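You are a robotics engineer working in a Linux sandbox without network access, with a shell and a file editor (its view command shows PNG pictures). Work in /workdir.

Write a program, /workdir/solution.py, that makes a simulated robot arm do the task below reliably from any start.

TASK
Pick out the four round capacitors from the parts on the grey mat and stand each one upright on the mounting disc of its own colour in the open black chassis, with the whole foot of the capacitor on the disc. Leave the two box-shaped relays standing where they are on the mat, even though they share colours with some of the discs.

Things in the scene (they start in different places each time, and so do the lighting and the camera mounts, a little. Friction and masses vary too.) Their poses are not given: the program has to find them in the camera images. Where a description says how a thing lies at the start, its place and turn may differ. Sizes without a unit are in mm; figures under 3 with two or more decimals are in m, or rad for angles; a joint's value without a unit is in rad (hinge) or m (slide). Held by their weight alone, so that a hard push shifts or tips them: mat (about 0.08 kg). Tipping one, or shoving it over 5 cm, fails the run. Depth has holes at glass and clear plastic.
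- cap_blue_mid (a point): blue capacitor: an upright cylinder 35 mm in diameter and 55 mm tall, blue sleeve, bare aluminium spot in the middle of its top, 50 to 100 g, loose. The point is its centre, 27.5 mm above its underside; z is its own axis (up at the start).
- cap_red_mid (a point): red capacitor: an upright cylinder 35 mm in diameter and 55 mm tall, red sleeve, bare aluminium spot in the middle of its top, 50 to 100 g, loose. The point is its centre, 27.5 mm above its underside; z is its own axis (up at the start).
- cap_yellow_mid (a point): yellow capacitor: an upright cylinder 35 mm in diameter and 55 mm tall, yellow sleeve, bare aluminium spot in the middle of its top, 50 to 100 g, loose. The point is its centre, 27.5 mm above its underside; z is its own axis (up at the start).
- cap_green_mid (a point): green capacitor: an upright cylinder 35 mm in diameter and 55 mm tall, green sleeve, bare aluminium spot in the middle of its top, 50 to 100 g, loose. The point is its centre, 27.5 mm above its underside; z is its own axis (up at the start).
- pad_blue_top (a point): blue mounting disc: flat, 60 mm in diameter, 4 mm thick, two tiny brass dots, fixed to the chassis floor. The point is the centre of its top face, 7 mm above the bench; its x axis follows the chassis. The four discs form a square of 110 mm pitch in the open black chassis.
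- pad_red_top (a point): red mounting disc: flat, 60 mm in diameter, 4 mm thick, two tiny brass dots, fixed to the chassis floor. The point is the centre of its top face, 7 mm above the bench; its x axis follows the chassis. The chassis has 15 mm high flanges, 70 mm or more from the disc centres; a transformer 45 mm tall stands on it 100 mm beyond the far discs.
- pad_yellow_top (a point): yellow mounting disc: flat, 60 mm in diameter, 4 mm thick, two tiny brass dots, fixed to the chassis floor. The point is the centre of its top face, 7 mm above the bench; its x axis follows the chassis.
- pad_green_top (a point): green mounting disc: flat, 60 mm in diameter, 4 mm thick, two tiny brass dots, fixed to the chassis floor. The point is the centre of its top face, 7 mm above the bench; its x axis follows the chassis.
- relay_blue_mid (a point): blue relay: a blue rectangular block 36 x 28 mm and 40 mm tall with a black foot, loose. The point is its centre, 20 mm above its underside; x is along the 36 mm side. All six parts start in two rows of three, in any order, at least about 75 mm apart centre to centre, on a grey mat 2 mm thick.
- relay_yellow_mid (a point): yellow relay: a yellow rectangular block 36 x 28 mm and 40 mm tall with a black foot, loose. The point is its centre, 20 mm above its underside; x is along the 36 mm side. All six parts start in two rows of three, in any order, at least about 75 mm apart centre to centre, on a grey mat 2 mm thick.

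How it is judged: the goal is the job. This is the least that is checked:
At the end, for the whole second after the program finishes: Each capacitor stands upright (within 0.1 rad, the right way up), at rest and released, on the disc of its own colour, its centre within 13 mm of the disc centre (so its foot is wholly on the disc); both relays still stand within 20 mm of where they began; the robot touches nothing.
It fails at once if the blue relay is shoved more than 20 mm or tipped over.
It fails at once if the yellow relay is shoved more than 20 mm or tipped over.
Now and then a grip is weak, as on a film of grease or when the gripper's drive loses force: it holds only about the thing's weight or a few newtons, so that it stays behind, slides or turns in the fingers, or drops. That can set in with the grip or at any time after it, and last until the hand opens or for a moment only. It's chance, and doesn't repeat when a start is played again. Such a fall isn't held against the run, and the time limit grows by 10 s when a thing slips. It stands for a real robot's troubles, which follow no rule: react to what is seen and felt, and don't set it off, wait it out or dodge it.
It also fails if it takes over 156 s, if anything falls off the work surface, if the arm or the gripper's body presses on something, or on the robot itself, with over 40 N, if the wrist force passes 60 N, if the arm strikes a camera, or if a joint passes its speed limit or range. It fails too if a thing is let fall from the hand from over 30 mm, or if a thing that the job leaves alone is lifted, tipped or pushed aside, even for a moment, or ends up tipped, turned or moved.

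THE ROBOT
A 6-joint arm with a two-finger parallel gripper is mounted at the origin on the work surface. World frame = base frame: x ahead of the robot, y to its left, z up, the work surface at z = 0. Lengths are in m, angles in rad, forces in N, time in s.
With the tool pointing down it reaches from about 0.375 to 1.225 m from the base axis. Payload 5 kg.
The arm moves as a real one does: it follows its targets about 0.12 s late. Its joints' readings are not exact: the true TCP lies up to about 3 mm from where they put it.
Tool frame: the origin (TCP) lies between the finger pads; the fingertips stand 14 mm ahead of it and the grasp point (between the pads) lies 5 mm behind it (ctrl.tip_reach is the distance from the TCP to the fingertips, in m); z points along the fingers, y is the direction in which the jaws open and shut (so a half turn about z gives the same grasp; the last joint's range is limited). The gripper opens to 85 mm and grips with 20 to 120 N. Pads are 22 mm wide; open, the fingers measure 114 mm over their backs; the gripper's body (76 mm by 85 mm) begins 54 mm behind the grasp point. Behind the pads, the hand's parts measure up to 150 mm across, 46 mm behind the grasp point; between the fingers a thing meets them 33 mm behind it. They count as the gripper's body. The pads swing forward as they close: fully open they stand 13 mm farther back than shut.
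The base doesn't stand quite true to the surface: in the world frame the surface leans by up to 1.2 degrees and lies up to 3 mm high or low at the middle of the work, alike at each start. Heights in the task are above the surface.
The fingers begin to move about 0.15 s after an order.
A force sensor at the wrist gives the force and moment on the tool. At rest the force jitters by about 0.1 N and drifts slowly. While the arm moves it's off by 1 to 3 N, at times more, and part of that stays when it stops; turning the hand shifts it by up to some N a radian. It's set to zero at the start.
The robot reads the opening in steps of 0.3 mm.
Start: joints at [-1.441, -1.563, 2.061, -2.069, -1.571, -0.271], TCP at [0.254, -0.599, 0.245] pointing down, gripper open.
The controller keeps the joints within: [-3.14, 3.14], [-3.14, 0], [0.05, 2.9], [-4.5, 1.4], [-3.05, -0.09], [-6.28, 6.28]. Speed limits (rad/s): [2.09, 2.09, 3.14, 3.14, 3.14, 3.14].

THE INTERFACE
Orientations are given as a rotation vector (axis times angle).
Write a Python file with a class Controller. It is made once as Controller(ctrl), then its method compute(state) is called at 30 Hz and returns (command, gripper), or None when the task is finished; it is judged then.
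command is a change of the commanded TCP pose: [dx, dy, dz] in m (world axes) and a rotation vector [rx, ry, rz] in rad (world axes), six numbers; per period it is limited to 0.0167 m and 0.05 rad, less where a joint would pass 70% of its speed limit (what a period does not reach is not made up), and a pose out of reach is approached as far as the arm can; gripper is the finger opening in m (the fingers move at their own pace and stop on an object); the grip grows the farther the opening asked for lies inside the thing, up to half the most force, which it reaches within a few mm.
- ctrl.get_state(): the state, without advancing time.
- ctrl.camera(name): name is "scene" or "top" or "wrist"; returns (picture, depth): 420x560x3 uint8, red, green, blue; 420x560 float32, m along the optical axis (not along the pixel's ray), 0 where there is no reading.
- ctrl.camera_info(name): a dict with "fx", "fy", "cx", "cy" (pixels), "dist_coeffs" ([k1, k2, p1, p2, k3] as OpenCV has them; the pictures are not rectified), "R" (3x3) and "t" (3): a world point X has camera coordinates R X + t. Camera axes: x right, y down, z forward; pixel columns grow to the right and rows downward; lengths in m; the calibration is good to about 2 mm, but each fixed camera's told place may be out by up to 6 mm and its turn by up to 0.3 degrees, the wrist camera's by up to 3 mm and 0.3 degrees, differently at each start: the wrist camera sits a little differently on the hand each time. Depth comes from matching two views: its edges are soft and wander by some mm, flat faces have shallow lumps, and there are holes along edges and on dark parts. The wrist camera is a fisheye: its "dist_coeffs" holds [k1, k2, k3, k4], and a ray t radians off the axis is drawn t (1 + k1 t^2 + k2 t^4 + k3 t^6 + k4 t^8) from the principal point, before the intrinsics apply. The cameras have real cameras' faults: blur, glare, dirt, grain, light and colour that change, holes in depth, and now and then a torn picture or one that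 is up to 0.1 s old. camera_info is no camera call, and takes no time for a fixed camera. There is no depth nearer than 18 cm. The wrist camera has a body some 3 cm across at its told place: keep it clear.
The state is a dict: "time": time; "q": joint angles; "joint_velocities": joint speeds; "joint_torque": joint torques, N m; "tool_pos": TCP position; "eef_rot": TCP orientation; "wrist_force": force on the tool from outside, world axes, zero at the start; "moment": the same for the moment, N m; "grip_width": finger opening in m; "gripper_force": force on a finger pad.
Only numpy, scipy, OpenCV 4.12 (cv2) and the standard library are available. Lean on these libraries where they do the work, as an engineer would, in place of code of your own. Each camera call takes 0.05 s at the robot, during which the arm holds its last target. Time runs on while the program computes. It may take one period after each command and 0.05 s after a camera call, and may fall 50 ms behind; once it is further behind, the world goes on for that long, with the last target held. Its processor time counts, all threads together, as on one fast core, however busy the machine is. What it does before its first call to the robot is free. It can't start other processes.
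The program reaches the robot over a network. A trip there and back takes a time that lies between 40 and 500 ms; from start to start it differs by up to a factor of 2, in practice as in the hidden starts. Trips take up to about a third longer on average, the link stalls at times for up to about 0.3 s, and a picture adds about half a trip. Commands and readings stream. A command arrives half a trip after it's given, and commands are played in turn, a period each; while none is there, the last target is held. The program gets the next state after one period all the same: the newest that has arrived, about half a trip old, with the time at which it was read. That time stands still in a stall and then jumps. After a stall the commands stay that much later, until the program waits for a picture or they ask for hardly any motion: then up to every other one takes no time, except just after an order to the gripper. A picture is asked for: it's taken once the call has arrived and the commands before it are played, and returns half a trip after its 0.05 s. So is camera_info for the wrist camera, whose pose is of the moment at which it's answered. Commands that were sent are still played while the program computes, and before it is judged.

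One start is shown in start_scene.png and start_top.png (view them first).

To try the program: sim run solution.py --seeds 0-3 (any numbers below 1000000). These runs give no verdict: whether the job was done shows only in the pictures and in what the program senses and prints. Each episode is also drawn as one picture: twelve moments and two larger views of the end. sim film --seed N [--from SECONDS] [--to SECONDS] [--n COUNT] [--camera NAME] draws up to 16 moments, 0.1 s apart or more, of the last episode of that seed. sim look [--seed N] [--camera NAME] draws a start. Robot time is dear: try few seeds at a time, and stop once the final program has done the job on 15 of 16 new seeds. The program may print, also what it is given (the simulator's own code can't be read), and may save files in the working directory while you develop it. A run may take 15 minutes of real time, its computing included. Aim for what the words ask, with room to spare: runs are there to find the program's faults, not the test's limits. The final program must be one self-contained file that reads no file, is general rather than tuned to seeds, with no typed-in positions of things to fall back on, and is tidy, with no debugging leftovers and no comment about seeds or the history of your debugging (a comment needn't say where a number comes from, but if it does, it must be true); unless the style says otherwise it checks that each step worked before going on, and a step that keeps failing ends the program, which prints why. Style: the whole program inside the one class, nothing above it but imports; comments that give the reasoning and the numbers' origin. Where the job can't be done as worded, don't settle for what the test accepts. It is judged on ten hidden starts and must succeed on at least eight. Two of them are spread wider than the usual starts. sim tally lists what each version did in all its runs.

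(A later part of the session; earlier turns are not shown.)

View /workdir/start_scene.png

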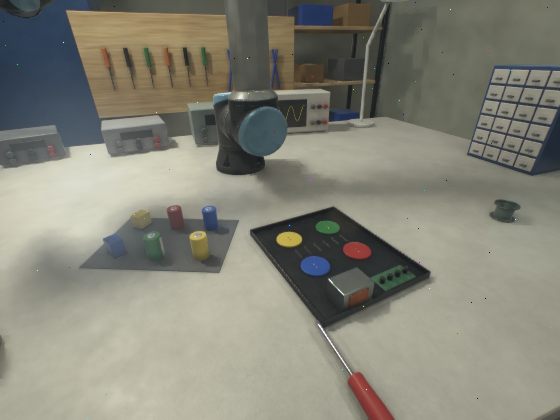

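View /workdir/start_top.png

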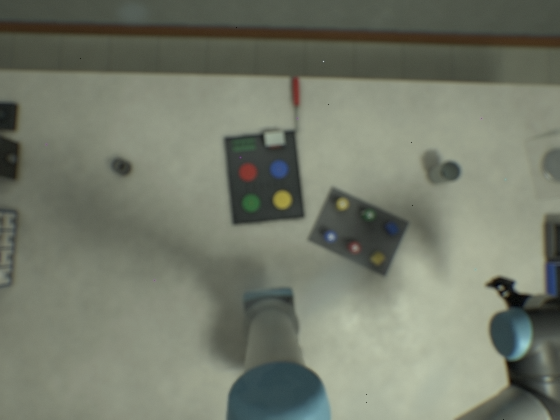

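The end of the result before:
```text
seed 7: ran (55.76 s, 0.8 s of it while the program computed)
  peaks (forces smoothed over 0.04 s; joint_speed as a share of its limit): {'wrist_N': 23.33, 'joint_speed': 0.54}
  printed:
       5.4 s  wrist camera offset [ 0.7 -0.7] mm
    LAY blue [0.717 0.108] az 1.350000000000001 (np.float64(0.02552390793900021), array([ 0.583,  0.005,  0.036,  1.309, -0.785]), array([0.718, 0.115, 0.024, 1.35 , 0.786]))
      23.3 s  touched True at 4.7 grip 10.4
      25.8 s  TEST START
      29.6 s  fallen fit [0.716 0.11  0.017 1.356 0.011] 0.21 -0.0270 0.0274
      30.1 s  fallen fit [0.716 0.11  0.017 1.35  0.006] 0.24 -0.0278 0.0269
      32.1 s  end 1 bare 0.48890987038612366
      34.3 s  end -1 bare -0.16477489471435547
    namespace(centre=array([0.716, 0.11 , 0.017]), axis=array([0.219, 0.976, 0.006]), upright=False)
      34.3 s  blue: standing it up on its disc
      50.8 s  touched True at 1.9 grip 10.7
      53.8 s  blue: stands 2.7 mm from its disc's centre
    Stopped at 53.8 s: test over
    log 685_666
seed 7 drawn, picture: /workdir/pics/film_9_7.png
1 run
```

```bash
cd /workdir; python3 show.py 685_666 4 7 8 9 10 11; sim film --seed 7 --from 34 --to 54 --n 12
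```

View /workdir/m0.png

View /workdir/pics/film_9_7.png

```text
[(0, 't', 0.0), (1, 'w', 2.6), (2, 'w', 5.4), (3, 'w', 7.6), (4, 'w', 26.2), (5, 'w', 26.8), (6, 'w', 27.3), (7, 'w', 29.6), (8, 'w', 30.1), (9, 'w', 32.1), (10, 'w', 34.3), (11, 'w', 53.8)]
picture: /workdir/pics/part_0_7.png
```

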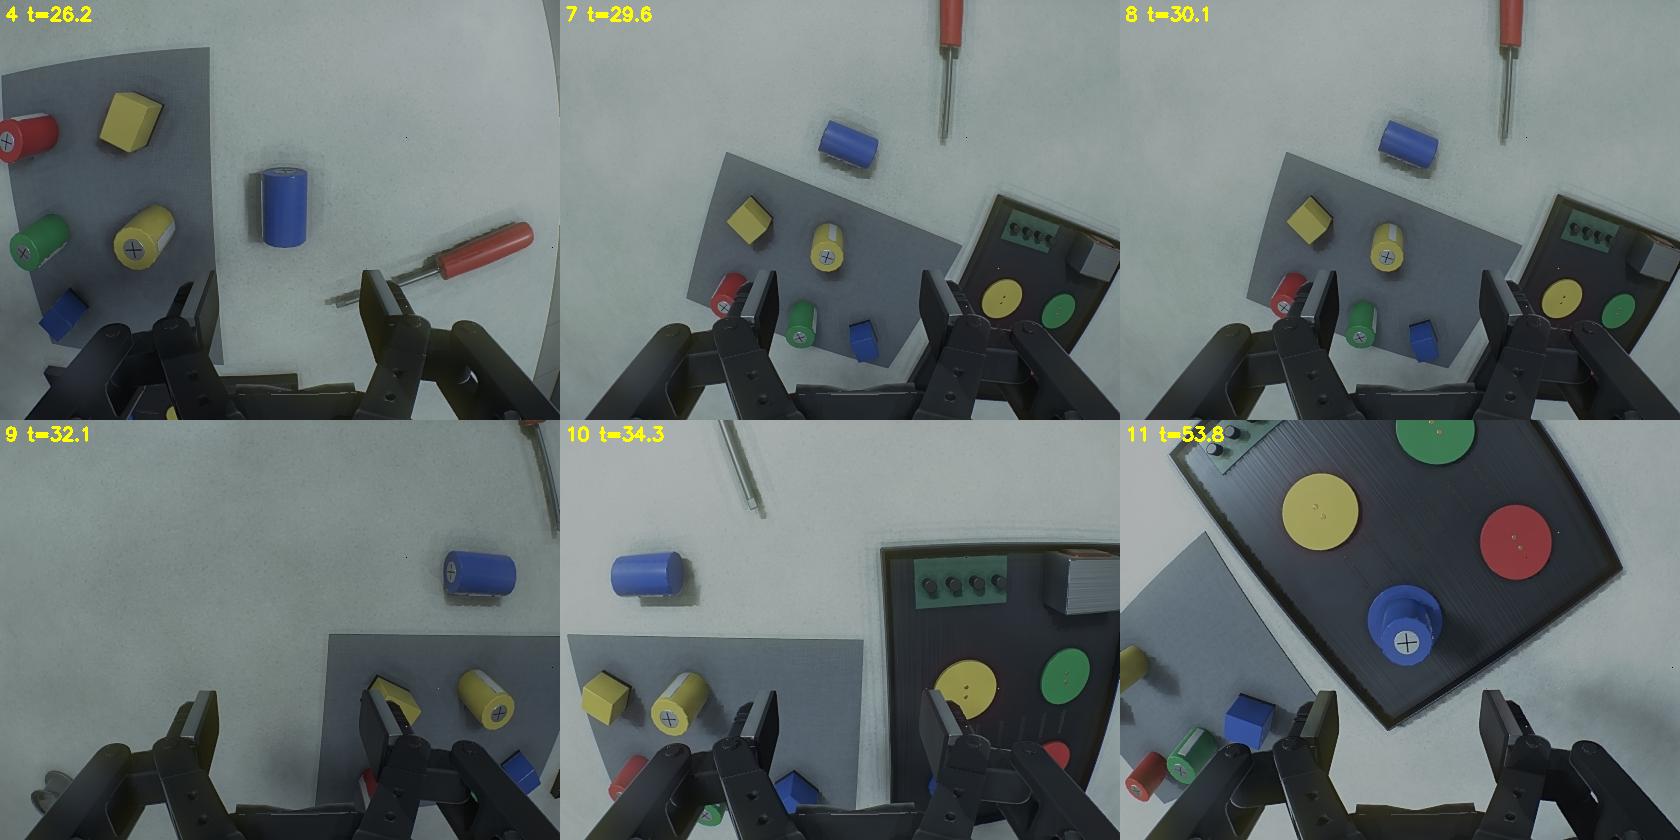

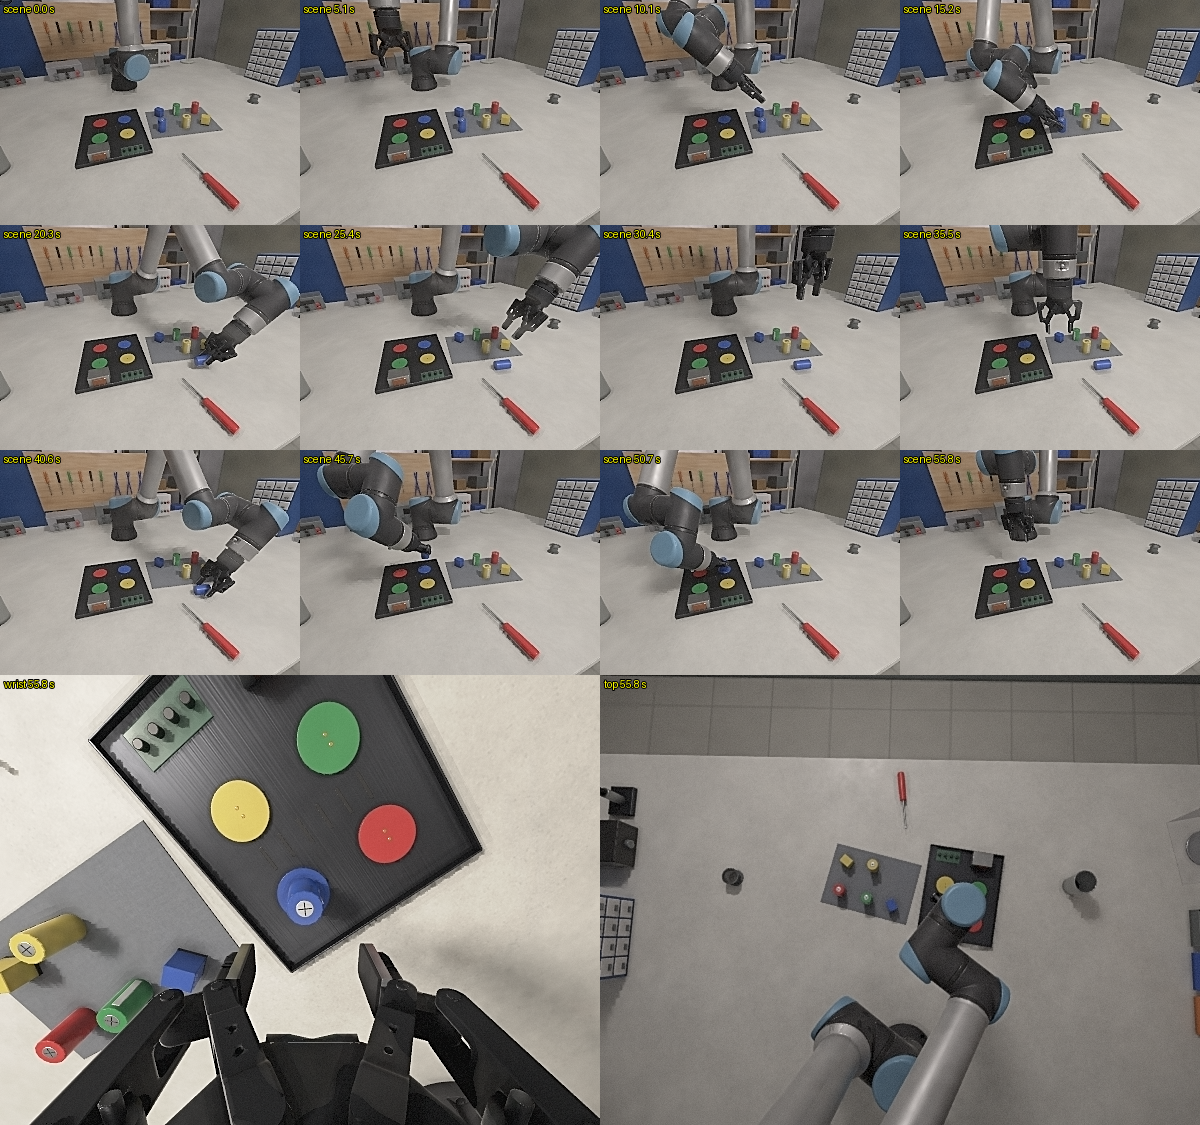

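```bash
cd /workdir; cat > solution.py <<'E'
import itertools
from types import SimpleNamespace

import cv2
import numpy as np
from scipy import ndimage
from scipy.optimize import least_squares
from scipy.spatial import cKDTree
from scipy.spatial.transform import Rotation


class Controller:
    """Stands the four capacitors on the discs of their colours and leaves the relays alone.

    The fixed cameras only say roughly where the chassis and the mat are. All that the hand acts
    on is measured with the wrist camera, so that the errors of the joint readings mostly cancel.
    Shape comes from depth; colour, which suffers from glare, mainly names what depth has found.
    After every try the capacitor is looked at again and the next step follows from what is seen,
    so one that slipped is fetched from wherever it ended up, standing or lying.

    The job is a generator that yields one command per period. Positions are in the bench frame
    (the world frame, levelled on the work surface). A hand pose is [x, y, z, yaw, pitch]: yaw is
    the heading of the wrist camera's side of the hand, and pitch leans the hand to that side.
    Bare numbers are in m, rad, N and s.
    """

    # From the task description.
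    CAP_RADIUS, CAP_LENGTH = 0.0175, 0.055
    DISC_RADIUS, DISC_TOP, DISC_PITCH = 0.030, 0.007, 0.110
    PERIOD = 1 / 30
    WIDE = 0.085

    # Hues in degrees after white balance; a pixel takes the name of the nearest.
    HUES = {"red": 0.0, "yellow": 50.0, "green": 130.0, "blue": 225.0}
    # 13 mm to spare on each side of a capacitor, yet slim enough for parts 75 mm apart.
    OPEN = 0.062
    # The TCP stops this far short of the capacitor's centre: the pads cover its upper 35 mm or
    # so, it hangs below the grasp point, and its top stays 16 mm clear of the palm.
    SETBACK = 0.006
    # TCP heights. From the first the whole mat or chassis is in view. From the second a capacitor
    # under the hand is in mid-picture and still beyond the 18 cm at which depth begins.
    SURVEY_HEIGHT, LOOK_HEIGHT = 0.27, 0.16
    MIN_REACH = 0.40  # the arm's 0.375 m and a margin
    ACCEPT = 0.007  # about half of the 12.5 mm at which the foot would meet the disc's rim
    TRIES = 5
    # Height map of the bench in front of the robot, 1.3 m by 1.8 m.
    CELL, MAP_CORNER, MAP_SHAPE = 0.004, np.array([0.0, -0.9]), (325, 450)

    class Failure(Exception):
        """A step has kept failing; the message says which."""

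    def __init__(self, ctrl):
        self.ctrl = ctrl
        self.state = None
        self.bench_rot, self.bench_origin, self.bench_samples = np.eye(3), np.zeros(3), []
        self.camera_shift = np.zeros(2)  # correction to the wrist camera's told place
        self.camera_mount = None  # its rotation and place in the tool frame
        self.white = None  # colour of the bench in the latest picture
        self.rays = {}
        self.fixtures = np.zeros(self.MAP_SHAPE)  # heights of everything but the capacitors
        self.discs, self.caps, self.relays = {}, {}, {}
        self.pose = None  # the hand pose wanted now
        self.target = None  # the world pose that the commands sent so far add up to
        self.grip = self.WIDE
        self.job = self.run()

    def compute(self, state):
        self.state = state
        try:
            return next(self.job, None)
        except self.Failure as why:
            self.say(f"giving up: {why}")
            return None

    def say(self, text):
        print(f"{self.state['time']:6.1f} s  {text}")

    # ------------------------------------------------------------------ the job

    def run(self):
        self.sync()
        self.pose = np.array([*self.measured(), self.bearing(self.target[1].as_matrix()[:, 0]), 0.0])
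        chassis, mat = self.find_work()
        yield from self.survey_chassis(chassis)
        yield from self.survey_mat(mat)
        tries = dict.fromkeys(self.HUES, 0)
        while not all(map(self.is_mounted, self.HUES)):
            # A toppled or dropped capacitor may be in the others' way, so it goes first; then
            # the one nearest the chassis, which clears the way for those behind it.
            colour = min((c for c in self.HUES if not self.is_mounted(c)),
                         key=lambda c: (self.caps[c].upright, np.linalg.norm(self.caps[c].centre[:2] - chassis)))
            tries[colour] += 1
            if tries[colour] > self.TRIES:
                raise self.Failure(f"the {colour} capacitor is not on its disc after {self.TRIES} tries")
            yield from self.mount(colour)
            if all(map(self.is_mounted, self.HUES)):
                yield from self.inspect(chassis)
        self.say("done; off centre: " + ", ".join(f"{c} {self.offset(c) * 1000:.1f} mm" for c in self.HUES))

    def offset(self, colour):
        return np.linalg.norm(self.caps[colour].centre[:2] - self.discs[colour])

    def is_mounted(self, colour):
        return self.caps[colour].upright and self.offset(colour) < self.ACCEPT

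    def survey_chassis(self, centre):
        """Measures the discs, and with them the error in the wrist camera's told place.

        That error turns with the hand and the discs don't, so two views 1.8 rad apart give both.
        """
        sights = []
        for attempt in range(2 * self.TRIES):
            yaw = self.bearing(centre) + (0.9 + 0.1 * (attempt // 2)) * (1 if attempt % 2 else -1)
            view = yield from self.survey(centre, yaw)
            discs = self.find_discs(view, 0.004)
            if discs is None:
                continue
            self.level(view)
            self.chart(view)
            seen, turn = np.array([discs[c] for c in self.HUES]), self.turn(yaw)
            centre = seen.mean(0)
            for side, earlier, earlier_turn in sights:
                if side != attempt % 2:
                    shift = np.linalg.solve(earlier_turn - turn, (seen - earlier).mean(0))
                    # 3 mm and 0.3 degrees at 0.4 m come to 5 mm; much more means a bad picture.
                    if np.linalg.norm(shift) < 0.007:
                        self.camera_shift = shift
                        self.discs = dict(zip(self.HUES, (earlier + seen + (earlier_turn + turn) @ shift) / 2))
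                        return
            sights.append((attempt % 2, seen, turn))
        raise self.Failure("the wrist camera gives no two matching views of the four discs")

    def survey_mat(self, centre):
        for attempt in range(self.TRIES):
            view = yield from self.survey(centre, self.bearing(centre) + 0.3 * attempt * (-1) ** attempt)
            self.level(view)
            self.chart(view)
            self.caps.update(self.find_upright(view))
            self.relays.update(self.find_relays(view, centre))
            # The height map keeps the hand off the relays whether or not they are recognised,
            # so they are worth one more look but no more.
            if len(self.caps) == 4 and (len(self.relays) == 2 or attempt > 0):
                for cap in self.caps.values():
                    self.fixtures[self.footprint(cap, 0.014)] = 0
                return
            centre = np.mean([centre, *(cap.centre[:2] for cap in self.caps.values()), *self.relays.values()], axis=0)
        raise self.Failure(f"of the four capacitors only {list(self.caps)} can be seen on the mat")

    def mount(self, colour):
        """One try at bringing a capacitor to its disc, with a look at what came of it."""
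        plan = self.plan(colour)
        if plan.cap.upright:
            yield from self.travel([*plan.pick[:2], self.LOOK_HEIGHT, plan.pick[3], 0.0])
            yield from self.locate(colour, plan.cap.centre[:2])
            if self.is_mounted(colour):
                return
            unmoved = np.linalg.norm(self.caps[colour].centre - plan.cap.centre) < 0.005
            plan = self.plan(colour, plan.pick[3] if unmoved else None)
        self.say(f"{colour}: {plan.purpose}")
        trouble = yield from self.transfer(plan, colour)
        if trouble:
            self.say(f"{colour}: {trouble}")
        left_at = self.measured()[:2]
        yield from self.let_go(plan.opening)
        yield from self.locate(colour, left_at)
        self.say(f"{colour}: {'stands' if self.caps[colour].upright else 'lies'} "
                 f"{self.offset(colour) * 1000:.1f} mm from its disc's centre")

    def inspect(self, chassis):
        """A last look at all four, as a later one may have disturbed an earlier one."""
        view = yield from self.survey(chassis, self.pose[3])
        seen = self.find_upright(view)
        for colour in self.HUES:
            if colour in seen and np.linalg.norm(seen[colour].centre[:2] - self.discs[colour]) < self.ACCEPT:
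                self.caps[colour] = seen[colour]
                if self.spot_score(view, seen[colour], 1) < -0.1:
                    self.say(f"warning: no aluminium spot shows on the {colour} capacitor; it may be upside down")
            else:
                yield from self.locate(colour, self.discs[colour])

    def locate(self, colour, near):
        """Finds a capacitor that should be at `near`, beginning from where the hand is.

        A sighting counts if it stands where expected, or else once a second picture agrees,
        which rules out both a torn picture and a capacitor that is still rolling.
        """
        last, misses = None, 0
        for attempt in range(4 * self.TRIES):
            view = yield from self.look()
            cap = self.find_upright(view).get(colour) or self.find_fallen(view, colour)
            if cap is None:
                misses += 1
                if misses > self.TRIES + 2:
                    break
                if misses > 2:
                    hints = [part[:, :2].mean(0) for name in ("top", "scene")
                             for part in self.loose_parts(self.picture(name), colour)]
                    near = min(hints, key=lambda xy: np.linalg.norm(xy - near), default=near)
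                if misses > 1:
                    # Each new heading moves the fingers' blind spot and the arm elsewhere.
                    yield from self.overlook(near, self.bearing(near) + 1.2 * (misses % 3 - 2) * (-1) ** misses)
            elif (attempt == 0 and cap.upright and np.linalg.norm(cap.centre[:2] - near) < 0.005) \
                    or (last is not None and np.linalg.norm(cap.centre - last.centre) < 0.003):
                self.caps[colour] = cap
                if not cap.upright:
                    yield from self.find_top_end(cap)
                return
            else:
                near = cap.centre[:2]
                # Far from mid-picture a part may be cut off by the border or by the fingers.
                if np.linalg.norm(near - self.pose[:2]) > 0.06 and attempt < 3 * self.TRIES:
                    yield from self.overlook(near, self.unwind(self.pose[3], near))
            last = cap
        raise self.Failure(f"the {colour} capacitor cannot be found at rest")

    def find_top_end(self, cap):
        """Turns a lying capacitor's axis towards the end with the aluminium spot."""
        heading = self.bearing(cap.axis)
        yaw = min((self.unwind(heading + side * np.pi / 2, cap.centre) for side in (1, -1)),
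                  key=lambda a: abs(a - self.bearing(cap.centre)))
        evidence = 0.0
        for end in (1, -1):
            # From 0.16 m along its axis the end face shows at about half its width.
            stand = cap.centre[:2] + self.turn(heading) @ [0.16 * end, 0] - self.turn(yaw) @ [0.04, 0]
            yield from self.travel([*self.within_reach(stand), self.LOOK_HEIGHT, yaw, 0.0])
            score = self.spot_score((yield from self.look()), cap, end)
            evidence += end * score
            if score > 0.4:
                break
        if evidence < 0:
            cap.axis = -cap.axis

    # ------------------------------------------------------------------ handling

    def transfer(self, plan, colour):
        """Picks, carries and sets down. Returns what went wrong, or None."""
        def lost():
            return not self.holding(plan.width)

        if not (yield from self.take(plan)):
            return "no grip"
        seated = self.spot_height() if plan.cap.upright else None
        route, tallest = self.route(self.pose[:2], plan.place[:2], self.surroundings(colour))
        # The foot passes 25 mm above all that is near the route: room for a little sliding, and
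        # no longer a fall than need be. A hand that swings over needs more room.
        height = tallest + 0.025 + self.CAP_LENGTH / 2 + self.SETBACK
        if not plan.cap.upright:
            height = max(height, 0.12)
        if not (yield from self.move([*self.pose[:2], height, *self.pose[3:]], 0.12, lost)):
            return "slipped out while being lifted"
        slide = yield from self.slide(seated)
        if lost():
            return "slipped out after being lifted"
        if abs(slide or 0.0) > 0.004 or self.state["gripper_force"] < 4:
            yield from self.set_down(plan.pick, plan.width, slide)
            return "was not held firmly, so it was put back"
        path = np.linspace(self.pose, [*plan.place[:2], height, *plan.place[3:]], len(route))
        path[:, :2] = route
        # Below the 0.3 m/s or so at which a cylinder of this shape topples when its foot is stopped.
        if not (yield from self.follow(path, 0.2, lost)):
            return "slipped out on the way"
        slide = yield from self.slide(seated)
        if not (yield from self.set_down(plan.place, plan.width, slide)):
            return "was not felt to touch down"
        return None

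    def take(self, plan):
        self.grip = plan.opening
        above = np.array([*plan.pick[:2], self.LOOK_HEIGHT, *plan.pick[3:]])
        if np.abs(above - self.pose).max() > 0.006:
            yield from self.travel(above)
            yield from self.settle()
        rest = self.state["wrist_force"].copy()

        def bumped():  # motion alone puts the reading off by 3 N or somewhat more
            return np.linalg.norm(self.state["wrist_force"] - rest) > 8

        # Contact is stiff, about 35 N/mm when measured, so in a tight place the last 6 mm are
        # felt for with the command at most 0.9 mm ahead of the arm.
        short = 0.006 if plan.room < 0.008 else 0.0
        if not (yield from self.move(plan.pick + [0, 0, short, 0, 0], 0.15, bumped)):
            self.pose[2] = self.measured()[2] + 0.005
            return False
        yield from self.settle()
        if short and (yield from self.creep(plan.pick[2], 0.0009)):
            # The pads swing forward as they close and must not be driven into what was touched.
            yield from self.move(self.pose + [0, 0, 0.004, 0, 0])
        self.grip = plan.width - 0.007  # far enough inside for the full grip
        deadline, widths = self.state["time"] + 2.5, []
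        while self.state["time"] < deadline and self.state["grip_width"] > self.grip + 0.002:
            yield self.command()
            if self.holding(plan.width):
                widths.append(self.state["grip_width"])
                if len(widths) > 5 and np.ptp(widths[-6:]) < 0.0004:
                    break
        return self.holding(plan.width)

    def holding(self, width):
        return abs(self.state["grip_width"] - width) < 0.004

    def slide(self, seated):
        """Stops and returns how far the capacitor has sunk in the fingers; None if that can't be seen."""
        yield from self.settle()
        now = None if seated is None else self.spot_height()
        return None if now is None else seated - now

    def set_down(self, place, width, slide):
        """Lowers the capacitor until it is felt to stand. Returns whether it was.

        Contact is felt some 0.3 s late, and at the full grip the arm would by then press with
        well over 60 N. So the grip is eased just above the goal: on contact the capacitor then
        slides in the pads, at about 25 N or less.
        """
        def lost():
            return not self.holding(width)

        gap = 0.025 if slide is None else 0.012 + abs(slide)
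        if not (yield from self.move([*place[:2], min(place[2] + gap, self.pose[2]), *place[3:]], 0.1, lost)):
            return False
        yield from self.settle()
        # Measured on a capacitor: the grip changes by about 45 N per mm asked for, and by nearer
        # 70 N per mm of opening read. The reading is coarse, so aim at 22 N first, then trim.
        self.grip = self.state["grip_width"] + (self.state["gripper_force"] - 22) / 70000
        for _ in range(3):
            yield from self.dwell(0.55)
            force = self.state["gripper_force"]
            if force < 12 or lost():
                break
            self.grip += (force - 7) / 45000
        return not lost() and (yield from self.creep(place[2] - 0.005, 0.005))

    def creep(self, bottom, lead):
        """Sinks at up to 20 mm/s until something pushes back (True) or `bottom` is reached.

        The command never runs more than `lead` ahead of the newest reading, which bounds the
        overshoot however slow the link is.
        """
        rest, deadline = self.state["wrist_force"][2], self.state["time"] + 8
        while self.measured()[2] > bottom + 0.0005 and self.state["time"] < deadline:
            if self.state["wrist_force"][2] - rest > 4:
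                self.pose[2] = self.measured()[2] + 0.0005
                return True
            self.pose[2] = min(self.pose[2], max(self.pose[2] - 0.02 * self.PERIOD, self.measured()[2] - lead, bottom))
            yield self.command()
        return False

    def let_go(self, opening):
        self.grip = opening
        deadline = self.state["time"] + 3
        while self.state["grip_width"] < opening - 0.006:
            if self.state["time"] > deadline:
                raise self.Failure("the fingers do not open")
            yield self.command()
        yield from self.move([*self.pose[:2], self.LOOK_HEIGHT, *self.pose[3:]])
        yield from self.move([*self.pose[:4], 0.0])

    # ------------------------------------------------------------------ planning

    def plan(self, colour, yaw=None):
        """Chooses where the hand takes the capacitor and where it leaves it, by the room it has."""
        cap = self.caps[colour]
        relief = self.surroundings(colour)
        solid = self.solid(relief)
        goal = np.array([*self.discs[colour], self.DISC_TOP + self.CAP_LENGTH / 2])
        diameter = 2 * self.CAP_RADIUS
        hand = self.hand_shape(diameter, self.OPEN)

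        def roomiest(centre, pitch, span):
            turns = np.radians(np.arange(-span, span + 1, 15))
            poses = [self.hand_pose(centre, self.bearing(centre) + turn, pitch) for turn in turns]
            rooms = np.array([self.clearance(pose, hand, solid) for pose in poses])
            best = np.argmax(rooms - 0.004 * np.abs(turns))
            return poses[best], rooms[best]

        def option(purpose, pick, place, room, width=diameter, opening=self.OPEN):
            return SimpleNamespace(purpose=purpose, cap=cap, pick=pick, place=place, room=room,
                                   width=width, opening=opening)

        options = []
        if cap.upright:
            pick = roomiest(cap.centre, 0.0, 90)[0] if yaw is None else self.hand_pose(cap.centre, yaw, 0.0)
            room = self.clearance(pick, hand, solid)
            if room > 0.002:
                options.append(option("carrying it to its disc", pick, roomiest(goal, 0.0, 90)[0], room))
        else:
            # Take it with the hand leaning towards its top end, then swing the hand over to the
            # other side. Sharing the quarter turn about evenly keeps the hand off the bench.
            heading, lean = self.bearing(cap.axis), np.arccos(cap.axis[2])
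            for side, share in itertools.product((1, -1), (0.4, 0.5, 0.6)):
                pick = self.hand_pose(cap.centre, heading + (side < 0) * np.pi, side * share * lean)
                room = self.clearance(pick, hand, solid)
                if room > 0.007:
                    place, place_room = roomiest(goal, side * (share - 1) * lean, 180)
                    if place_room > 0.007:
                        options.append(option("standing it up on its disc", pick, place, min(room, place_room)))
            if not options:
                # No room for that: first lay it in the open, top end away from the robot. Beside
                # a flange only a shallow grip across its two ends gets at it.
                free = self.free_spot(relief, cap.centre[:2])
                grips = [(0.0, diameter, self.OPEN, self.SETBACK), (np.pi / 2, self.CAP_LENGTH, self.WIDE, 0.012)]
                for (twist, width, opening, setback), flip in itertools.product(grips, (0.0, np.pi)):
                    pick = self.hand_pose(cap.centre, heading + twist + flip, 0.0, setback)
                    place = self.hand_pose([*free, self.CAP_RADIUS], self.bearing(free) + twist + flip, 0.0, setback)
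                    room = self.clearance(pick, self.hand_shape(width, opening), solid)
                    if room > 0.002:
                        options.append(option("moving it into the open", pick, place, room, width, opening))
        if not options:
            raise self.Failure(f"the fingers have no room to get at the {colour} capacitor")
        return max(options, key=lambda o: o.room - 0.001 * (abs(o.pick[3] - self.pose[3]) + abs(o.place[3] - o.pick[3])))

    def hand_pose(self, centre, yaw, pitch, setback=SETBACK):
        return np.array([*(centre - setback * self.attitude(yaw, pitch)[:, 2]), self.unwind(yaw, centre), pitch])

    @staticmethod
    def hand_shape(width, opening):
        """Points that fill the hand in the tool frame, after the sizes in the robot's description."""
        def box(*spans):
            return np.array(list(itertools.product(
                *(np.linspace(low, high, int((high - low) / 0.011) + 2) for low, high in spans))))

        gap = opening / 2
        half = np.vstack([box((-0.011, 0.011), (width / 2, gap + 0.0145), (-0.024, 0.012)),  # a pad's sweep
                          box((-0.018, 0.018), (gap, gap + 0.028), (-0.045, -0.030)),  # finger
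                          box((-0.020, 0.020), (0.0, 0.075), (-0.070, -0.051)),  # linkage
                          box((-0.038, 0.038), (0.0, 0.043), (-0.150, -0.059)),  # body
                          box((0.062, 0.100), (0.0, 0.022), (-0.145, -0.110))])  # camera, from camera_info
        return np.vstack([half, half * [1, -1, 1]])

    def clearance(self, pose, hand, solid):
        """Distance from the hand to the nearest obstacle, up to 30 mm; -1 for a pose the arm should avoid."""
        rot = self.attitude(*pose[3:])
        points = hand @ rot.T + pose[:3]
        if points[:, 2].min() < 0.002 or points[hand[:, 2] < -0.05, 2].min() < 0.015:
            return -1.0
        # The wrist's joints lie some 0.28 m up the hand. Leaning towards the base folds the arm
        # tight and lowers them; leaning away can bring them to the scene camera.
        wrist = pose[:2] - 0.28 * rot[:2, 2]
        inward = np.linalg.norm(pose[:2]) - np.linalg.norm(wrist)
        if inward > 0.16 or (inward > 0.02 and np.linalg.norm(wrist) < self.MIN_REACH) \
                or np.linalg.norm(wrist - self.scene_camera()) < 0.18:
            return -1.0
        return min(solid.query(points, distance_upper_bound=0.03)[0].min(), 0.03)

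    def route(self, start, end, relief):
        """A curve that keeps the load from over standing things, and the tallest thing beside it."""
        gap = ndimage.distance_transform_edt(relief < 0.03) * self.CELL
        along = np.linspace(0, 1, 60)[:, None]

        def cost(path):
            risk = 1 + 20 * np.clip(1 - gap[self.cells(path[1:])] / 0.07, 0, 1) ** 2
            risk += 100 * (np.linalg.norm(path[1:], axis=1) < self.MIN_REACH)
            return risk @ np.linalg.norm(np.diff(path, axis=0), axis=1)

        best = min((start + along * (end - start) + 2 * along * (1 - along) * np.array(bend)
                    for bend in itertools.product(np.linspace(-0.25, 0.25, 11), repeat=2)), key=cost)
        off_route = np.ones(self.MAP_SHAPE, bool)
        off_route[self.cells(best)] = False
        # The closed fingers reach 32 mm to each side; the rest of the 50 mm is margin.
        return best, relief[ndimage.distance_transform_edt(off_route) * self.CELL < 0.05].max()

    def free_spot(self, relief, near):
        """The closest place in easy reach with bare bench around it and beyond it, for a leaning hand."""
        room = ndimage.distance_transform_edt(relief < 0.010) * self.CELL
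        spots = np.array([self.turn(angle) @ [radius, 0] for radius in np.arange(0.425, 0.68, 0.025)
                          for angle in np.arange(-1.1, 1.11, 0.05)])
        outward = spots / np.linalg.norm(spots, axis=1, keepdims=True)
        space = np.minimum(room[self.cells(spots)], room[self.cells(spots + 0.08 * outward)])
        return spots[np.argmax(np.minimum(space, 0.09) - 0.1 * np.linalg.norm(spots - near, axis=1))]

    def surroundings(self, colour):
        """The height map with the other three capacitors drawn in."""
        relief = self.fixtures.copy()
        for other, cap in self.caps.items():
            if other != colour:
                rise = abs(cap.axis[2])
                top = cap.centre[2] + self.CAP_LENGTH / 2 * rise + self.CAP_RADIUS * np.sqrt(1 - rise ** 2)
                relief[self.footprint(cap, 0.0 if cap.upright else 0.003)] = top
        return relief

    def footprint(self, cap, margin):
        ends = [(cap.centre[:2] + end * 0.018 * cap.axis[:2] - self.MAP_CORNER) / self.CELL - 0.5 for end in (1, -1)]
        mask = np.zeros(self.MAP_SHAPE, np.uint8)
        cv2.line(mask, *(np.round(end[::-1] * 16).astype(int).tolist() for end in ends), 1,
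                 round(2 * (self.CAP_RADIUS + margin) / self.CELL), shift=4)
        return mask > 0

    def solid(self, relief):
        """The height map as columns of points, without what is no higher than the discs and the noise."""
        points = []
        for drop in np.arange(0, 0.1, 0.006):
            index = np.argwhere(relief - drop > 0.010)
            points.append(np.c_[(index + 0.5) * self.CELL + self.MAP_CORNER, relief[tuple(index.T)] - drop])
        return cKDTree(np.vstack(points))

    def cells(self, xy):
        index = np.floor((xy - self.MAP_CORNER) / self.CELL).astype(int)
        return tuple(np.clip(index, 0, np.array(self.MAP_SHAPE) - 1).T)

    def scene_camera(self):
        info = self.ctrl.camera_info("scene")
        return (-info["R"].T @ info["t"])[:2]

    def within_reach(self, xy):
        """The nearest place to look from that is neither too near the base nor the scene camera."""
        away = xy - self.scene_camera()
        xy = xy + away * max(0, 0.25 / np.linalg.norm(away) - 1)
        return xy * np.clip(np.linalg.norm(xy), self.MIN_REACH, 1.0) / np.linalg.norm(xy)

    def unwind(self, yaw, point):
        """The same heading within half a turn of the arm's own, well inside the last joint's range."""
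        return self.bearing(point) + (yaw - self.bearing(point) + np.pi) % (2 * np.pi) - np.pi

    @staticmethod
    def bearing(point):
        return np.arctan2(point[1], point[0])

    @staticmethod
    def turn(angle):
        return np.array([[np.cos(angle), -np.sin(angle)], [np.sin(angle), np.cos(angle)]])

    @staticmethod
    def attitude(yaw, pitch):
        return Rotation.from_euler("ZYX", [yaw, pitch, np.pi]).as_matrix()

    # ------------------------------------------------------------------ motion

    def measured(self):
        return (self.state["tool_pos"] - self.bench_origin) @ self.bench_rot

    def sync(self):
        self.target = np.array(self.state["tool_pos"]), Rotation.from_rotvec(self.state["eef_rot"])

    def command(self):
        """The step from the target sent so far towards self.pose, just inside the interface's limits."""
        position = self.bench_rot @ self.pose[:3] + self.bench_origin
        rot = Rotation.from_matrix(self.bench_rot @ self.attitude(*self.pose[3:]))
        step, twist = position - self.target[0], (rot * self.target[1].inv()).as_rotvec()
        step *= 0.016 / max(np.linalg.norm(step), 0.016)
        twist *= 0.048 / max(np.linalg.norm(twist), 0.048)
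        self.target = self.target[0] + step, Rotation.from_rotvec(twist) * self.target[1]
        return np.r_[step, twist], self.grip

    def follow(self, path, speed, stop=None):
        """Moves through poses at `speed` or 1.2 rad/s, with 0.4 s ramps. False if `stop` cut it short."""
        path = np.array(path, float)
        steps = np.diff(path, axis=0)
        times = np.maximum(np.linalg.norm(steps[:, :3], axis=1) / speed, np.linalg.norm(steps[:, 3:], axis=1) / 1.2)
        marks = np.r_[0, np.cumsum(times)]
        if marks[-1] < 1e-4:
            return True
        pace = np.cumsum(np.convolve(np.ones(int(marks[-1] / self.PERIOD) + 1), np.hanning(14)))
        for mark in pace / pace[-1] * marks[-1]:
            if stop is not None and stop():
                return False
            self.pose = np.array([np.interp(mark, marks, column) for column in path.T])
            yield self.command()
        return True

    def move(self, pose, speed=0.25, stop=None):
        return (yield from self.follow([self.pose, pose], speed, stop))

    def travel(self, pose):
        """A fast move above everything, bowed outwards where a straight line would near the base."""
        path = np.linspace(self.pose, pose, 30)
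        radius = np.linalg.norm(path[:, :2], axis=1, keepdims=True)
        path[:, :2] *= np.maximum(1, min(self.MIN_REACH + 0.05, radius[0, 0], radius[-1, 0]) / radius)
        yield from self.follow(path, 0.38)

    def dwell(self, seconds):
        end = self.state["time"] + seconds
        while self.state["time"] < end:
            yield self.command()

    def settle(self):
        """Waits until the readings show the arm at rest on its target."""
        for _ in range(3):
            deadline = self.state["time"] + 2
            while self.state["time"] < deadline:
                yield self.command()
                off = np.linalg.norm(self.state["tool_pos"] - self.target[0])
                twist = (Rotation.from_rotvec(self.state["eef_rot"]) * self.target[1].inv()).magnitude()
                if off < 0.0005 and twist < 0.003 and np.abs(self.state["joint_velocities"]).max() < 0.015:
                    return
            if np.linalg.norm(self.state["wrist_force"]) > 12:
                return  # held off by a contact: as near as it will get
            self.sync()  # the controller clipped a step and does not make it up: send the rest
        raise self.Failure("the arm does not reach its target")

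    # ------------------------------------------------------------------ taking pictures

    def overlook(self, centre, yaw):
        # Standing 30 mm back centres the place in the part of the picture above the fingers.
        stand = self.within_reach(centre - self.turn(yaw) @ [0.03, 0.0])
        yield from self.travel([*stand, self.SURVEY_HEIGHT, yaw, 0.0])

    def survey(self, centre, yaw):
        yield from self.overlook(centre, yaw)
        return (yield from self.look())

    def look(self):
        yield from self.settle()
        return self.picture("wrist")

    def picture(self, name):
        image, depth = self.ctrl.camera(name)
        return self.digest(name, image, depth, self.ctrl.camera_info(name))

    def digest(self, name, image, depth, info):
        """Gives each pixel a ray, a point above the bench and a colour relative to the bench's."""
        if name not in self.rays:
            matrix = np.array([[info["fx"], 0, info["cx"]], [0, info["fy"], info["cy"]], [0, 0, 1]])
            pixels = np.ascontiguousarray(np.indices(depth.shape)[::-1].reshape(2, -1).T[:, None], np.float32)
            undistort = cv2.fisheye.undistortPoints if name == "wrist" else cv2.undistortPoints
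            flat = undistort(pixels, matrix, np.array(info["dist_coeffs"], float))
            self.rays[name] = np.dstack([flat.reshape(*depth.shape, 2), np.ones(depth.shape)])
        eye = (-info["R"].T @ info["t"] - self.bench_origin) @ self.bench_rot
        if name == "wrist":
            tool = self.attitude(*self.pose[3:])
            self.camera_mount = info["R"] @ self.bench_rot @ tool, (eye - self.pose[:3]) @ tool
            eye[:2] += self.turn(self.pose[3]) @ self.camera_shift
        rays = self.rays[name] @ (info["R"] @ self.bench_rot)
        depth = cv2.medianBlur(depth, 5)
        points = eye + rays * np.where(depth > 0, depth, np.nan)[..., None]
        image = cv2.GaussianBlur(cv2.medianBlur(image, 3), (0, 0), 0.8).astype(np.float32)

        # Bare bench is what is low, within the arm's reach, and lighter than the mat and chassis.
        bench, shade = points[::4, ::4].reshape(-1, 3), image[::4, ::4].reshape(-1, 3)
        low = (np.abs(bench[:, 2]) < 0.025) & (np.linalg.norm(bench[:, :2], axis=1) < 1.2)
        if low.sum() < 300:
            raise self.Failure(f"the {name} camera does not see the bench")
        bench, shade = bench[low], shade[low]
        light = shade.sum(1) >= 0.7 * np.percentile(shade.sum(1), 90)
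        bench, shade = bench[light], shade[light]
        plane, inliers = self.fit_plane(bench)
        # Heights are taken from this picture's own bench, which cancels the camera's height and tilt errors.
        for vectors in (points, rays, eye):
            vectors[..., 2] -= vectors[..., :2] @ plane[:2]
        points[..., 2] -= plane[2]
        eye[2] -= plane[2]
        self.white = np.median(shade[inliers], axis=0) + 1e-3
        rgb = image / self.white
        return SimpleNamespace(name=name, eye=eye, rays=rays, points=points, height=np.nan_to_num(points[..., 2], nan=-1),
                               rgb=rgb, chroma=np.ptp(rgb, axis=2), label=self.hue_label(rgb),
                               bench=bench[inliers] @ self.bench_rot.T + self.bench_origin)

    def level(self, view):
        """Fits the bench frame to all wrist views so far; a fixed camera's view serves until there is one."""
        if view.name == "wrist":
            self.bench_samples.append(view.bench)
        plane, _ = self.fit_plane(np.vstack(self.bench_samples or [view.bench]))
        here = self.bench_rot @ self.pose[:3] + self.bench_origin
        self.bench_rot = Rotation.from_rotvec([plane[1], -plane[0], 0]).as_matrix()
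        self.bench_origin = np.array([0, 0, plane[2]])
        self.pose[:3] = (here - self.bench_origin) @ self.bench_rot

    def chart(self, view):
        """Writes what a view shows into the height map. Anything over 0.15 m is taken for the robot."""
        seen = view.points[(view.height > -0.01) & (view.height < 0.15)]
        fresh = np.full(self.MAP_SHAPE, -1.0)
        np.maximum.at(fresh, self.cells(seen[:, :2]), seen[:, 2])
        self.fixtures = np.where(fresh > -1, fresh, self.fixtures)

    # ------------------------------------------------------------------ finding things

    def find_work(self):
        """Rough centres of the four discs and of the parts on the mat, from a fixed camera."""
        for name in ("top", "top", "scene") * 2:
            view = self.picture(name)
            discs = self.find_discs(view, 0.012)
            parts = []
            for blob in self.blobs((view.height > 0.033) & (view.height < 0.3), 15):
                centre, _, radius = self.outline(view.points[blob][:, :2])
                if radius < 0.033 and view.height[blob].max() < 0.072:
                    parts.append(centre)
            if discs and parts:
                # The parts are the one tight group among the small things on the bench.
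                apart = np.linalg.norm(np.array(parts)[:, None] - parts, axis=2)
                group = np.array(parts)[apart[np.minimum(apart, 0.25).sum(1).argmin()] < 0.2]
                if len(group) >= 4:
                    self.level(view)
                    self.chart(view)
                    return np.mean(list(discs.values()), axis=0), group.mean(0)
        raise self.Failure("the fixed cameras show no chassis with four discs, or no group of parts")

    def find_discs(self, view, tolerance):
        """One circle of the discs' size in each colour, the four forming the known square; or None."""
        flat = view.eye[:2] + view.rays[..., :2] * ((self.DISC_TOP - view.eye[2]) / view.rays[..., 2:])
        options = []
        for index in range(len(self.HUES)):
            found = []
            # Glare pales a disc or tints the chassis, so no single threshold suits every picture.
            for level in (0.08, 0.12, 0.18, 0.27, 0.4):
                mask = (view.label == index) & (view.chroma > level) & (view.height < 0.02)
                for edge in cv2.findContours(mask.astype(np.uint8), cv2.RETR_LIST, cv2.CHAIN_APPROX_NONE)[0]:
                    if len(edge) >= 30:
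                        rim = flat[edge[:, 0, 1], edge[:, 0, 0]]
                        centre = self.outline(rim)[0]
                        misfit = np.sqrt(np.mean((np.linalg.norm(rim - centre, axis=1) - self.DISC_RADIUS) ** 2))
                        if misfit < 0.6 * tolerance:
                            found.append((misfit, centre))
            options.append([centre for _, centre in sorted(found, key=lambda f: f[0])[:6]])
        square = self.DISC_PITCH * np.sqrt([1, 1, 1, 1, 2, 2])
        for four in itertools.product(*options):
            spans = sorted(np.linalg.norm(a - b) for a, b in itertools.combinations(four, 2))
            if np.abs(spans - square).max() < tolerance:
                return dict(zip(self.HUES, four))
        return None

    def find_upright(self, view):
        """Standing capacitors by colour: their round tops, 55 to 62 mm up, are above relays and transformer."""
        caps = {}
        for blob in self.blobs((view.height > 0.050) & (view.height < 0.072), 150):
            points = view.points[blob]
            centre, area, radius = self.outline(points[:, :2])
            face = points[np.linalg.norm(points[:, :2] - centre, axis=1) < 0.013]
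            colour = self.colour_of(view, blob)
            if colour is None or radius > 0.022 or area < 0.8 * np.pi * self.CAP_RADIUS ** 2 or len(face) < 30:
                continue
            # One perched on a disc's edge leans by 0.1 rad or more; a slope under 0.08 is noise.
            slope = self.fit_plane(face)[0][:2]
            if np.linalg.norm(slope) < 0.3:
                axis = np.r_[-slope * (np.linalg.norm(slope) > 0.08), 1.0]
                axis /= np.linalg.norm(axis)
                top = np.array([*centre, np.median(face[:, 2])])
                caps[colour] = SimpleNamespace(centre=top - axis * self.CAP_LENGTH / 2, axis=axis, upright=True)
        return caps

    def find_relays(self, view, mat):
        """Relays by colour: 36 x 28 mm tops that are 42 mm up."""
        relays = {}
        for blob in self.blobs((view.height > 0.036) & (view.height < 0.072), 150):
            centre, area, radius = self.outline(view.points[blob][:, :2])
            colour = self.colour_of(view, blob)
            if colour in ("blue", "yellow") and np.percentile(view.height[blob], 90) < 0.047 \
                    and radius < 0.028 and area > 0.0007 and np.linalg.norm(centre - mat) < 0.18:
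                relays[colour] = centre
        return relays

    def loose_parts(self, view, colour):
        """Point clouds of one colour, above the discs and off the relays, big enough for a capacitor."""
        mask = (view.label == list(self.HUES).index(colour)) & (view.chroma > 0.1) \
            & (view.height > 0.014) & (view.height < 0.085)
        if colour in self.relays:
            mask &= np.linalg.norm(view.points[..., :2] - self.relays[colour], axis=2) > 0.026
        # Dilating bridges the sleeve's grey stripe.
        joined = cv2.dilate(mask.astype(np.uint8), np.ones((3, 3)), iterations=7 if view.name == "wrist" else 1)
        parts = [view.points[blob & mask] for blob in self.blobs(joined, 40)]
        return [part for part in parts if len(part) > 15 and np.percentile(part[:, 2], 90) > 0.028
                and 0.012 < self.outline(part[:, :2])[2] < 0.042]

    def find_fallen(self, view, colour):
        """A capacitor in any attitude, by fitting a cylinder of its size to the points of its colour."""
        def direction(x):
            return np.array([np.cos(x[3]) * np.cos(x[4]), np.sin(x[3]) * np.cos(x[4]), np.sin(x[4])])

        def distances_mm(x, points):
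            along = (points - x[:3]) @ direction(x)
            across = np.linalg.norm(points - x[:3] - np.outer(along, direction(x)), axis=1)
            beyond = np.c_[across - self.CAP_RADIUS, np.abs(along) - self.CAP_LENGTH / 2]
            return 1000 * (np.linalg.norm(np.maximum(beyond, 0), axis=1) + np.minimum(beyond.max(1), 0))

        for points in sorted(self.loose_parts(view, colour), key=len, reverse=True):
            if len(points) < 200:
                break
            middle = [*self.outline(points[:, :2])[0], np.percentile(points[:, 2], 90) - self.CAP_RADIUS]
            starts = [(k * np.pi / 4, 0.0) for k in range(4)] + [(k * np.pi / 2, 0.8) for k in range(4)]
            fit = min((least_squares(distances_mm, [*middle, *start], args=(points[::len(points) // 200],),
                                     loss="soft_l1", x_scale=[0.02] * 3 + [1, 1], max_nfev=20) for start in starts),
                      key=lambda f: f.cost)
            axis = direction(fit.x) * (1 if direction(fit.x)[2] >= 0 else -1)
            low, high = np.percentile((points - fit.x[:3]) @ axis, [1, 99])
            # Most of a lying one's length must show, or its place along the axis is unknown.
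            if np.median(np.abs(fit.fun)) < 1.0 and (high - low > 0.042 or axis[2] > 0.5):
                centre = fit.x[:3] + axis * (low + high) / 2 * (high - low > 0.048)
                return SimpleNamespace(centre=centre, axis=axis, upright=bool(axis[2] > 0.96))
        return None

    def spot_score(self, view, cap, end):
        """Positive if that end has a colourless middle (the top), negative if plain, 0 if hidden."""
        normal = end * cap.axis
        centre = cap.centre + normal * self.CAP_LENGTH / 2
        if (view.eye - centre) @ normal < 0.03:
            return 0.0
        reach = ((centre - view.eye) @ normal) / (view.rays @ normal)
        radius = np.linalg.norm(view.eye + view.rays * reach[..., None] - centre, axis=2)
        hidden = np.linalg.norm(view.points - view.eye, axis=2) < np.linalg.norm(centre - view.eye) - 0.02
        middle, face = (radius < 0.006) & ~hidden, (radius < self.CAP_RADIUS) & ~hidden
        if middle.sum() < 15:
            return 0.0
        sleeve = np.percentile(view.chroma[face], 85)
        return 0.0 if sleeve < 0.08 else 0.6 - np.median(view.chroma[middle]) / sleeve

    def spot_height(self):
        """Height above the TCP of the held capacitor's aluminium spot, or None if it doesn't show.

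        It is too near for depth, but it is the only grey ellipse within the sleeve's colour
        (about 1300 pixels in wrist pictures), and it lies where its ray passes the tool's axis.
        """
        top, left, size = 220, 200, 180  # the part of the picture between the fingers
        for _ in range(2):
            patch = self.ctrl.camera("wrist")[0][top:top + size, left:left + size]
            rgb = cv2.GaussianBlur(cv2.medianBlur(patch, 3), (0, 0), 1.0) / self.white
            saturation = np.ptp(rgb, axis=2) / (rgb.max(2) + 0.05)
            found = []
            for level in np.arange(0.07, 0.56, 0.04):
                grey = (saturation < level).astype(np.uint8)
                for edge in cv2.findContours(grey, cv2.RETR_LIST, cv2.CHAIN_APPROX_NONE)[0]:
                    area = -cv2.contourArea(edge, oriented=True)  # negative for a hole in the grey
                    if 500 < area < 2300 and cv2.arcLength(edge, True) ** 2 < 20 * area:
                        centre, axes, _ = cv2.fitEllipse(edge)
                        if min(axes) > 0.45 * max(axes) and abs(area / (np.pi / 4 * np.prod(axes)) - 1) < 0.04:
                            found.append(centre)
            if found:
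                column, row = np.round(np.median(found, axis=0)).astype(int)
                rot, eye = self.camera_mount
                ray = self.rays["wrist"][top + row, left + column] @ rot
                return eye[0] * ray[2] / ray[0] - eye[2]
        return None

    def colour_of(self, view, blob):
        """The name of a blob's more colourful half, or None for a grey thing."""
        chroma = view.chroma[blob]
        mean = view.rgb[blob][chroma >= np.median(chroma)].mean(0)
        return None if np.ptp(mean) < 0.08 else list(self.HUES)[self.hue_label(mean[None, None])[0, 0]]

    def hue_label(self, rgb):
        hue = cv2.cvtColor(rgb.astype(np.float32), cv2.COLOR_RGB2HSV)[..., 0].astype(int) % 360
        apart = (np.arange(360)[:, None] - list(self.HUES.values()) + 180) % 360 - 180
        return np.abs(apart).argmin(1)[hue]

    @staticmethod
    def blobs(mask, least):
        count, labels, stats, _ = cv2.connectedComponentsWithStats(mask.astype(np.uint8))
        return (labels == k for k in range(1, count) if stats[k, cv2.CC_STAT_AREA] >= least)

    @staticmethod
    def outline(xy):
        """Centre, area and enclosing radius of the points' convex hull, which holes in depth don't bias."""
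        hull = cv2.convexHull((xy * 1000).astype(np.float32))
        moments = cv2.moments(hull)
        centre = np.array([moments["m10"], moments["m01"]]) / max(moments["m00"], 1e-9)
        return centre / 1000, moments["m00"] / 1e6, cv2.minEnclosingCircle(hull)[1] / 1000

    @staticmethod
    def fit_plane(points):
        """z = a x + b y + c, refitted to ever closer points. Returns (a, b, c) and the inliers."""
        design = np.c_[points[:, :2], np.ones(len(points))]
        inliers = np.ones(len(points), bool)
        for band in (0.010, 0.005, 0.003, 0.002, 0.002):
            plane = np.linalg.lstsq(design[inliers], points[inliers, 2], rcond=None)[0]
            misfit = np.abs(design @ plane - points[:, 2])
            inliers = misfit <= max(band, np.percentile(misfit, 20))
        return plane, inliers
E
python3 - <<'E'
s=open('/workdir/solution.py').read()
s=s.replace('''    def scene_camera(self):
        info = self.ctrl.camera_info("scene")
        return (-info["R"].T @ info["t"])[:2]

''','').replace("self.scene_camera()","self.scene_camera")
s=s.replace('''        self.state = None
''','''        self.state = None
        info = ctrl.camera_info("scene")
        self.scene_camera = (-info["R"].T @ info["t"])[:2]  # it stands low enough for the arm to strike
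''',1)
s=s.replace("1.2 * (misses % 3 - 2) * (-1) ** misses)","1.2 * (misses % 3 - 1))")
open('/workdir/solution.py','w').write(s)
E
sed -i 's/width=0.035,opening=s.OPEN)/width=0.035,opening=s.OPEN,room=0.02)/; s/s.let_go(plan)/s.let_go(s.OPEN)/; s/yield from s.confirm(colour)/yield from s.locate(colour,left)/' t_lay.py
cat > w2.py <<'E'
WHEN=3;STOP=False
def WHERE(s,colour,rel):
    # inside the chassis, along the side flange, between two discs
    d=np.array(list(s.discs.values())); c=d.mean(0)
    e=[a-b for a in d for b in d if 0.1<np.linalg.norm(a-b)<0.12]; e=[v/np.linalg.norm(v) for v in e]
    fw=max(e,key=lambda v:v[0]); side=np.array([-fw[1],fw[0]])
    side=max((side,-side),key=lambda v:min(np.linalg.norm(c+v*0.1-k.centre[:2]) for k in s.caps.values()))
    r=next(r for r in np.arange(0.09,0.2,0.002) if rel[s.cells((c+side*r)[None])][0]>0.011)
    print('flange at',r)
    return c+side*(r-0.047),0.005,s.bearing(fw)
E
cat > w3.py <<'E'
WHEN=1;STOP=True
def WHERE(s,colour,rel):
    xy=s.free_spot(rel,np.array([0.68,0.0])); return xy,0.0,s.bearing(xy)+2.6
E
cat > t_slip.py <<'E'
_B2=Controller
class Controller(_B2):
    k=0
    def slide(s,seated):
        s.k+=1
        r=yield from super().slide(seated); s.say(f'slide {r}'); return r
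    def transfer(s,plan,colour):
        s.n=getattr(s,'n',0)+1; s.plan_=plan
        return (yield from super().transfer(plan,colour))
    def move(s,pose,speed=0.25,stop=None):
        if speed==0.12 and s.n in (1,3,4):
            g=s.grip; s.grip=0.036; yield from s.dwell(0.6)
            if s.n==3:   # stays behind
                yield from super().move(s.pose+[0,0,0.042,0,0],0.1); s.grip=g
            elif s.n==1: # slides 15 mm
                yield from super().move(s.pose+[0,0,0.015,0,0],0.1); yield from s.settle(); s.grip=g; yield from s.dwell(0.6)
            else: s.grip=g; yield from s.dwell(0.6)
        return (yield from super().move(pose,speed,stop))
    def follow(s,path,speed,stop=None):
        if speed==0.2 and s.n==4:  # dropped from a low height while moving sideways
            d=(path[-1][:2]-path[0][:2]); ok=yield from super().follow(path[:len(path)//2],speed,stop)
            yield from super().move([*s.pose[:2],0.058,*s.pose[3:]],0.1); yield from s.settle()
            d=path[len(path)//2+2][:2]-path[len(path)//2-1][:2]; d/=np.linalg.norm(d); t=[0]
            def st():
                t[0]+=1
                if t[0]==6: s.grip=0.045
                return False
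            yield from super().follow([s.pose,s.pose+[*d*0.06,0.0,0,0]],speed,st); s.grip=0.045
            return False
        return (yield from super().follow(path,speed,stop))
E
cat solution.py logger.py w2.py t_lay.py > dev.py; sim run dev.py --seeds 8;cat solution.py logger.py w3.py t_lay.py > dev.py; sim run dev.py --seeds 9; cat solution.py logger.py t_slip.py > dev.py; sim run dev.py --seeds 4
```

```text
seed 8: ran (136.83 s, 1.95 s of it while the program computed)
  peaks (forces smoothed over 0.04 s; joint_speed as a share of its limit): {'wrist_N': 32.45, 'joint_speed': 0.65}
  printed:
      11.7 s  blue: carrying it to its disc
      24.8 s  blue: stands 1.6 mm from its disc's centre
      27.7 s  red: carrying it to its disc
      40.8 s  red: stands 1.6 mm from its disc's centre
    flange at 0.12200000000000003
    LAY yellow [0.503 0.399] az 0.1400941299592077 (np.float64(0.0018779145290916568), array([ 0.5  , -0.233,  0.037,  2.356,  0.6  ]), array([ 0.51 ,  0.4  ,  0.028,  3.282, -0.971]))
      60.4 s  TEST START
    namespace(centre=array([0.502, 0.402, 0.02 ]), axis=array([ 0.993,  0.115, -0.003]), upright=False)
      66.8 s  yellow: moving it into the open
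      71.7 s  yellow: slipped out while being lifted
      78.0 s  yellow: lies 59.5 mm from its disc's centre
      78.0 s  yellow: moving it into the open
      96.5 s  yellow: lies 161.0 mm from its disc's centre
      96.5 s  yellow: standing it up on its disc
     113.9 s  yellow: stands 4.3 mm from its disc's centre
     117.2 s  green: carrying it to its disc
     133.0 s  green: stands 1.9 mm from its disc's centre
     134.7 s  done; off centre: red 2.5 mm, yellow 3.2 mm, green 0.8 mm, blue 1.9 mm
    log 212_754
seed 8 drawn, picture: /workdir/pics/film_10_8.png
1 run
seed 9: ran (47.89 s, 0.75 s of it while the program computed)
  peaks (forces smoothed over 0.04 s; joint_speed as a share of its limit): {'wrist_N': 24.05, 'joint_speed': 0.53}
  printed:
    LAY red [ 0.57  -0.312] az 2.1000000000000005 (np.float64(0.017203816149769284), array([ 0.655,  0.154,  0.035,  1.833, -0.95 ]), array([ 0.568, -0.307,  0.025,  2.1  ,  0.621]))
      25.2 s  TEST START
    namespace(centre=array([ 0.57 , -0.311,  0.017]), axis=array([-0.501,  0.866,  0.002]), upright=False)
      28.8 s  red: standing it up on its disc
      46.0 s  red: stands 1.1 mm from its disc's centre
      46.0 s  giving up: test over
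    log 821_795
seed 9 drawn, picture: /workdir/pics/film_11_9.png
1 run
seed 4: ran (112.6 s, 1.47 s of it while the program computed)
  peaks (forces smoothed over 0.04 s; joint_speed as a share of its limit): {'wrist_N': 32.25, 'joint_speed': 0.4}
  printed:
      10.8 s  blue: carrying it to its disc
      16.6 s  slide 0.03695263935785284
      17.7 s  blue: was not held firmly, so it was put back
      19.3 s  blue: stands 408.7 mm from its disc's centre
      20.4 s  blue: carrying it to its disc
      24.4 s  slide 0.0
      27.6 s  slide 0.0
      32.7 s  blue: stands 1.9 mm from its disc's centre
      35.5 s  red: carrying it to its disc
      40.1 s  red: slipped out while being lifted
      41.7 s  red: stands 540.2 mm from its disc's centre
      42.6 s  red: carrying it to its disc
      47.6 s  slide 0.0006095703333422187
      51.5 s  red: slipped out on the way
      53.0 s  red: stands 232.2 mm from its disc's centre
      55.5 s  red: carrying it to its disc
      59.8 s  slide 0.0006095217757553506
      62.0 s  slide 4.992608855391989e-06
      67.1 s  red: stands 2.6 mm from its disc's centre
      70.0 s  yellow: carrying it to its disc
      74.1 s  slide 0.004966205578059366
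      77.6 s  yellow: was not held firmly, so it was put back
      79.3 s  yellow: stands 443.2 mm from its disc's centre
      80.8 s  yellow: carrying it to its disc
      84.8 s  slide 0.0
      88.1 s  slide 4.997143860333009e-06
      93.2 s  yellow: stands 2.3 mm from its disc's centre
      95.7 s  green: carrying it to its disc
      99.9 s  slide 0.0
     103.6 s  slide 0.0
     108.9 s  green: stands 2.1 mm from its disc's centre
     110.5 s  done; off centre: red 2.1 mm, yellow 2.0 mm, green 2.4 mm, blue 0.9 mm
    log 125_304
seed 4 drawn, picture: /workdir/pics/film_12_4.png
1 run
```

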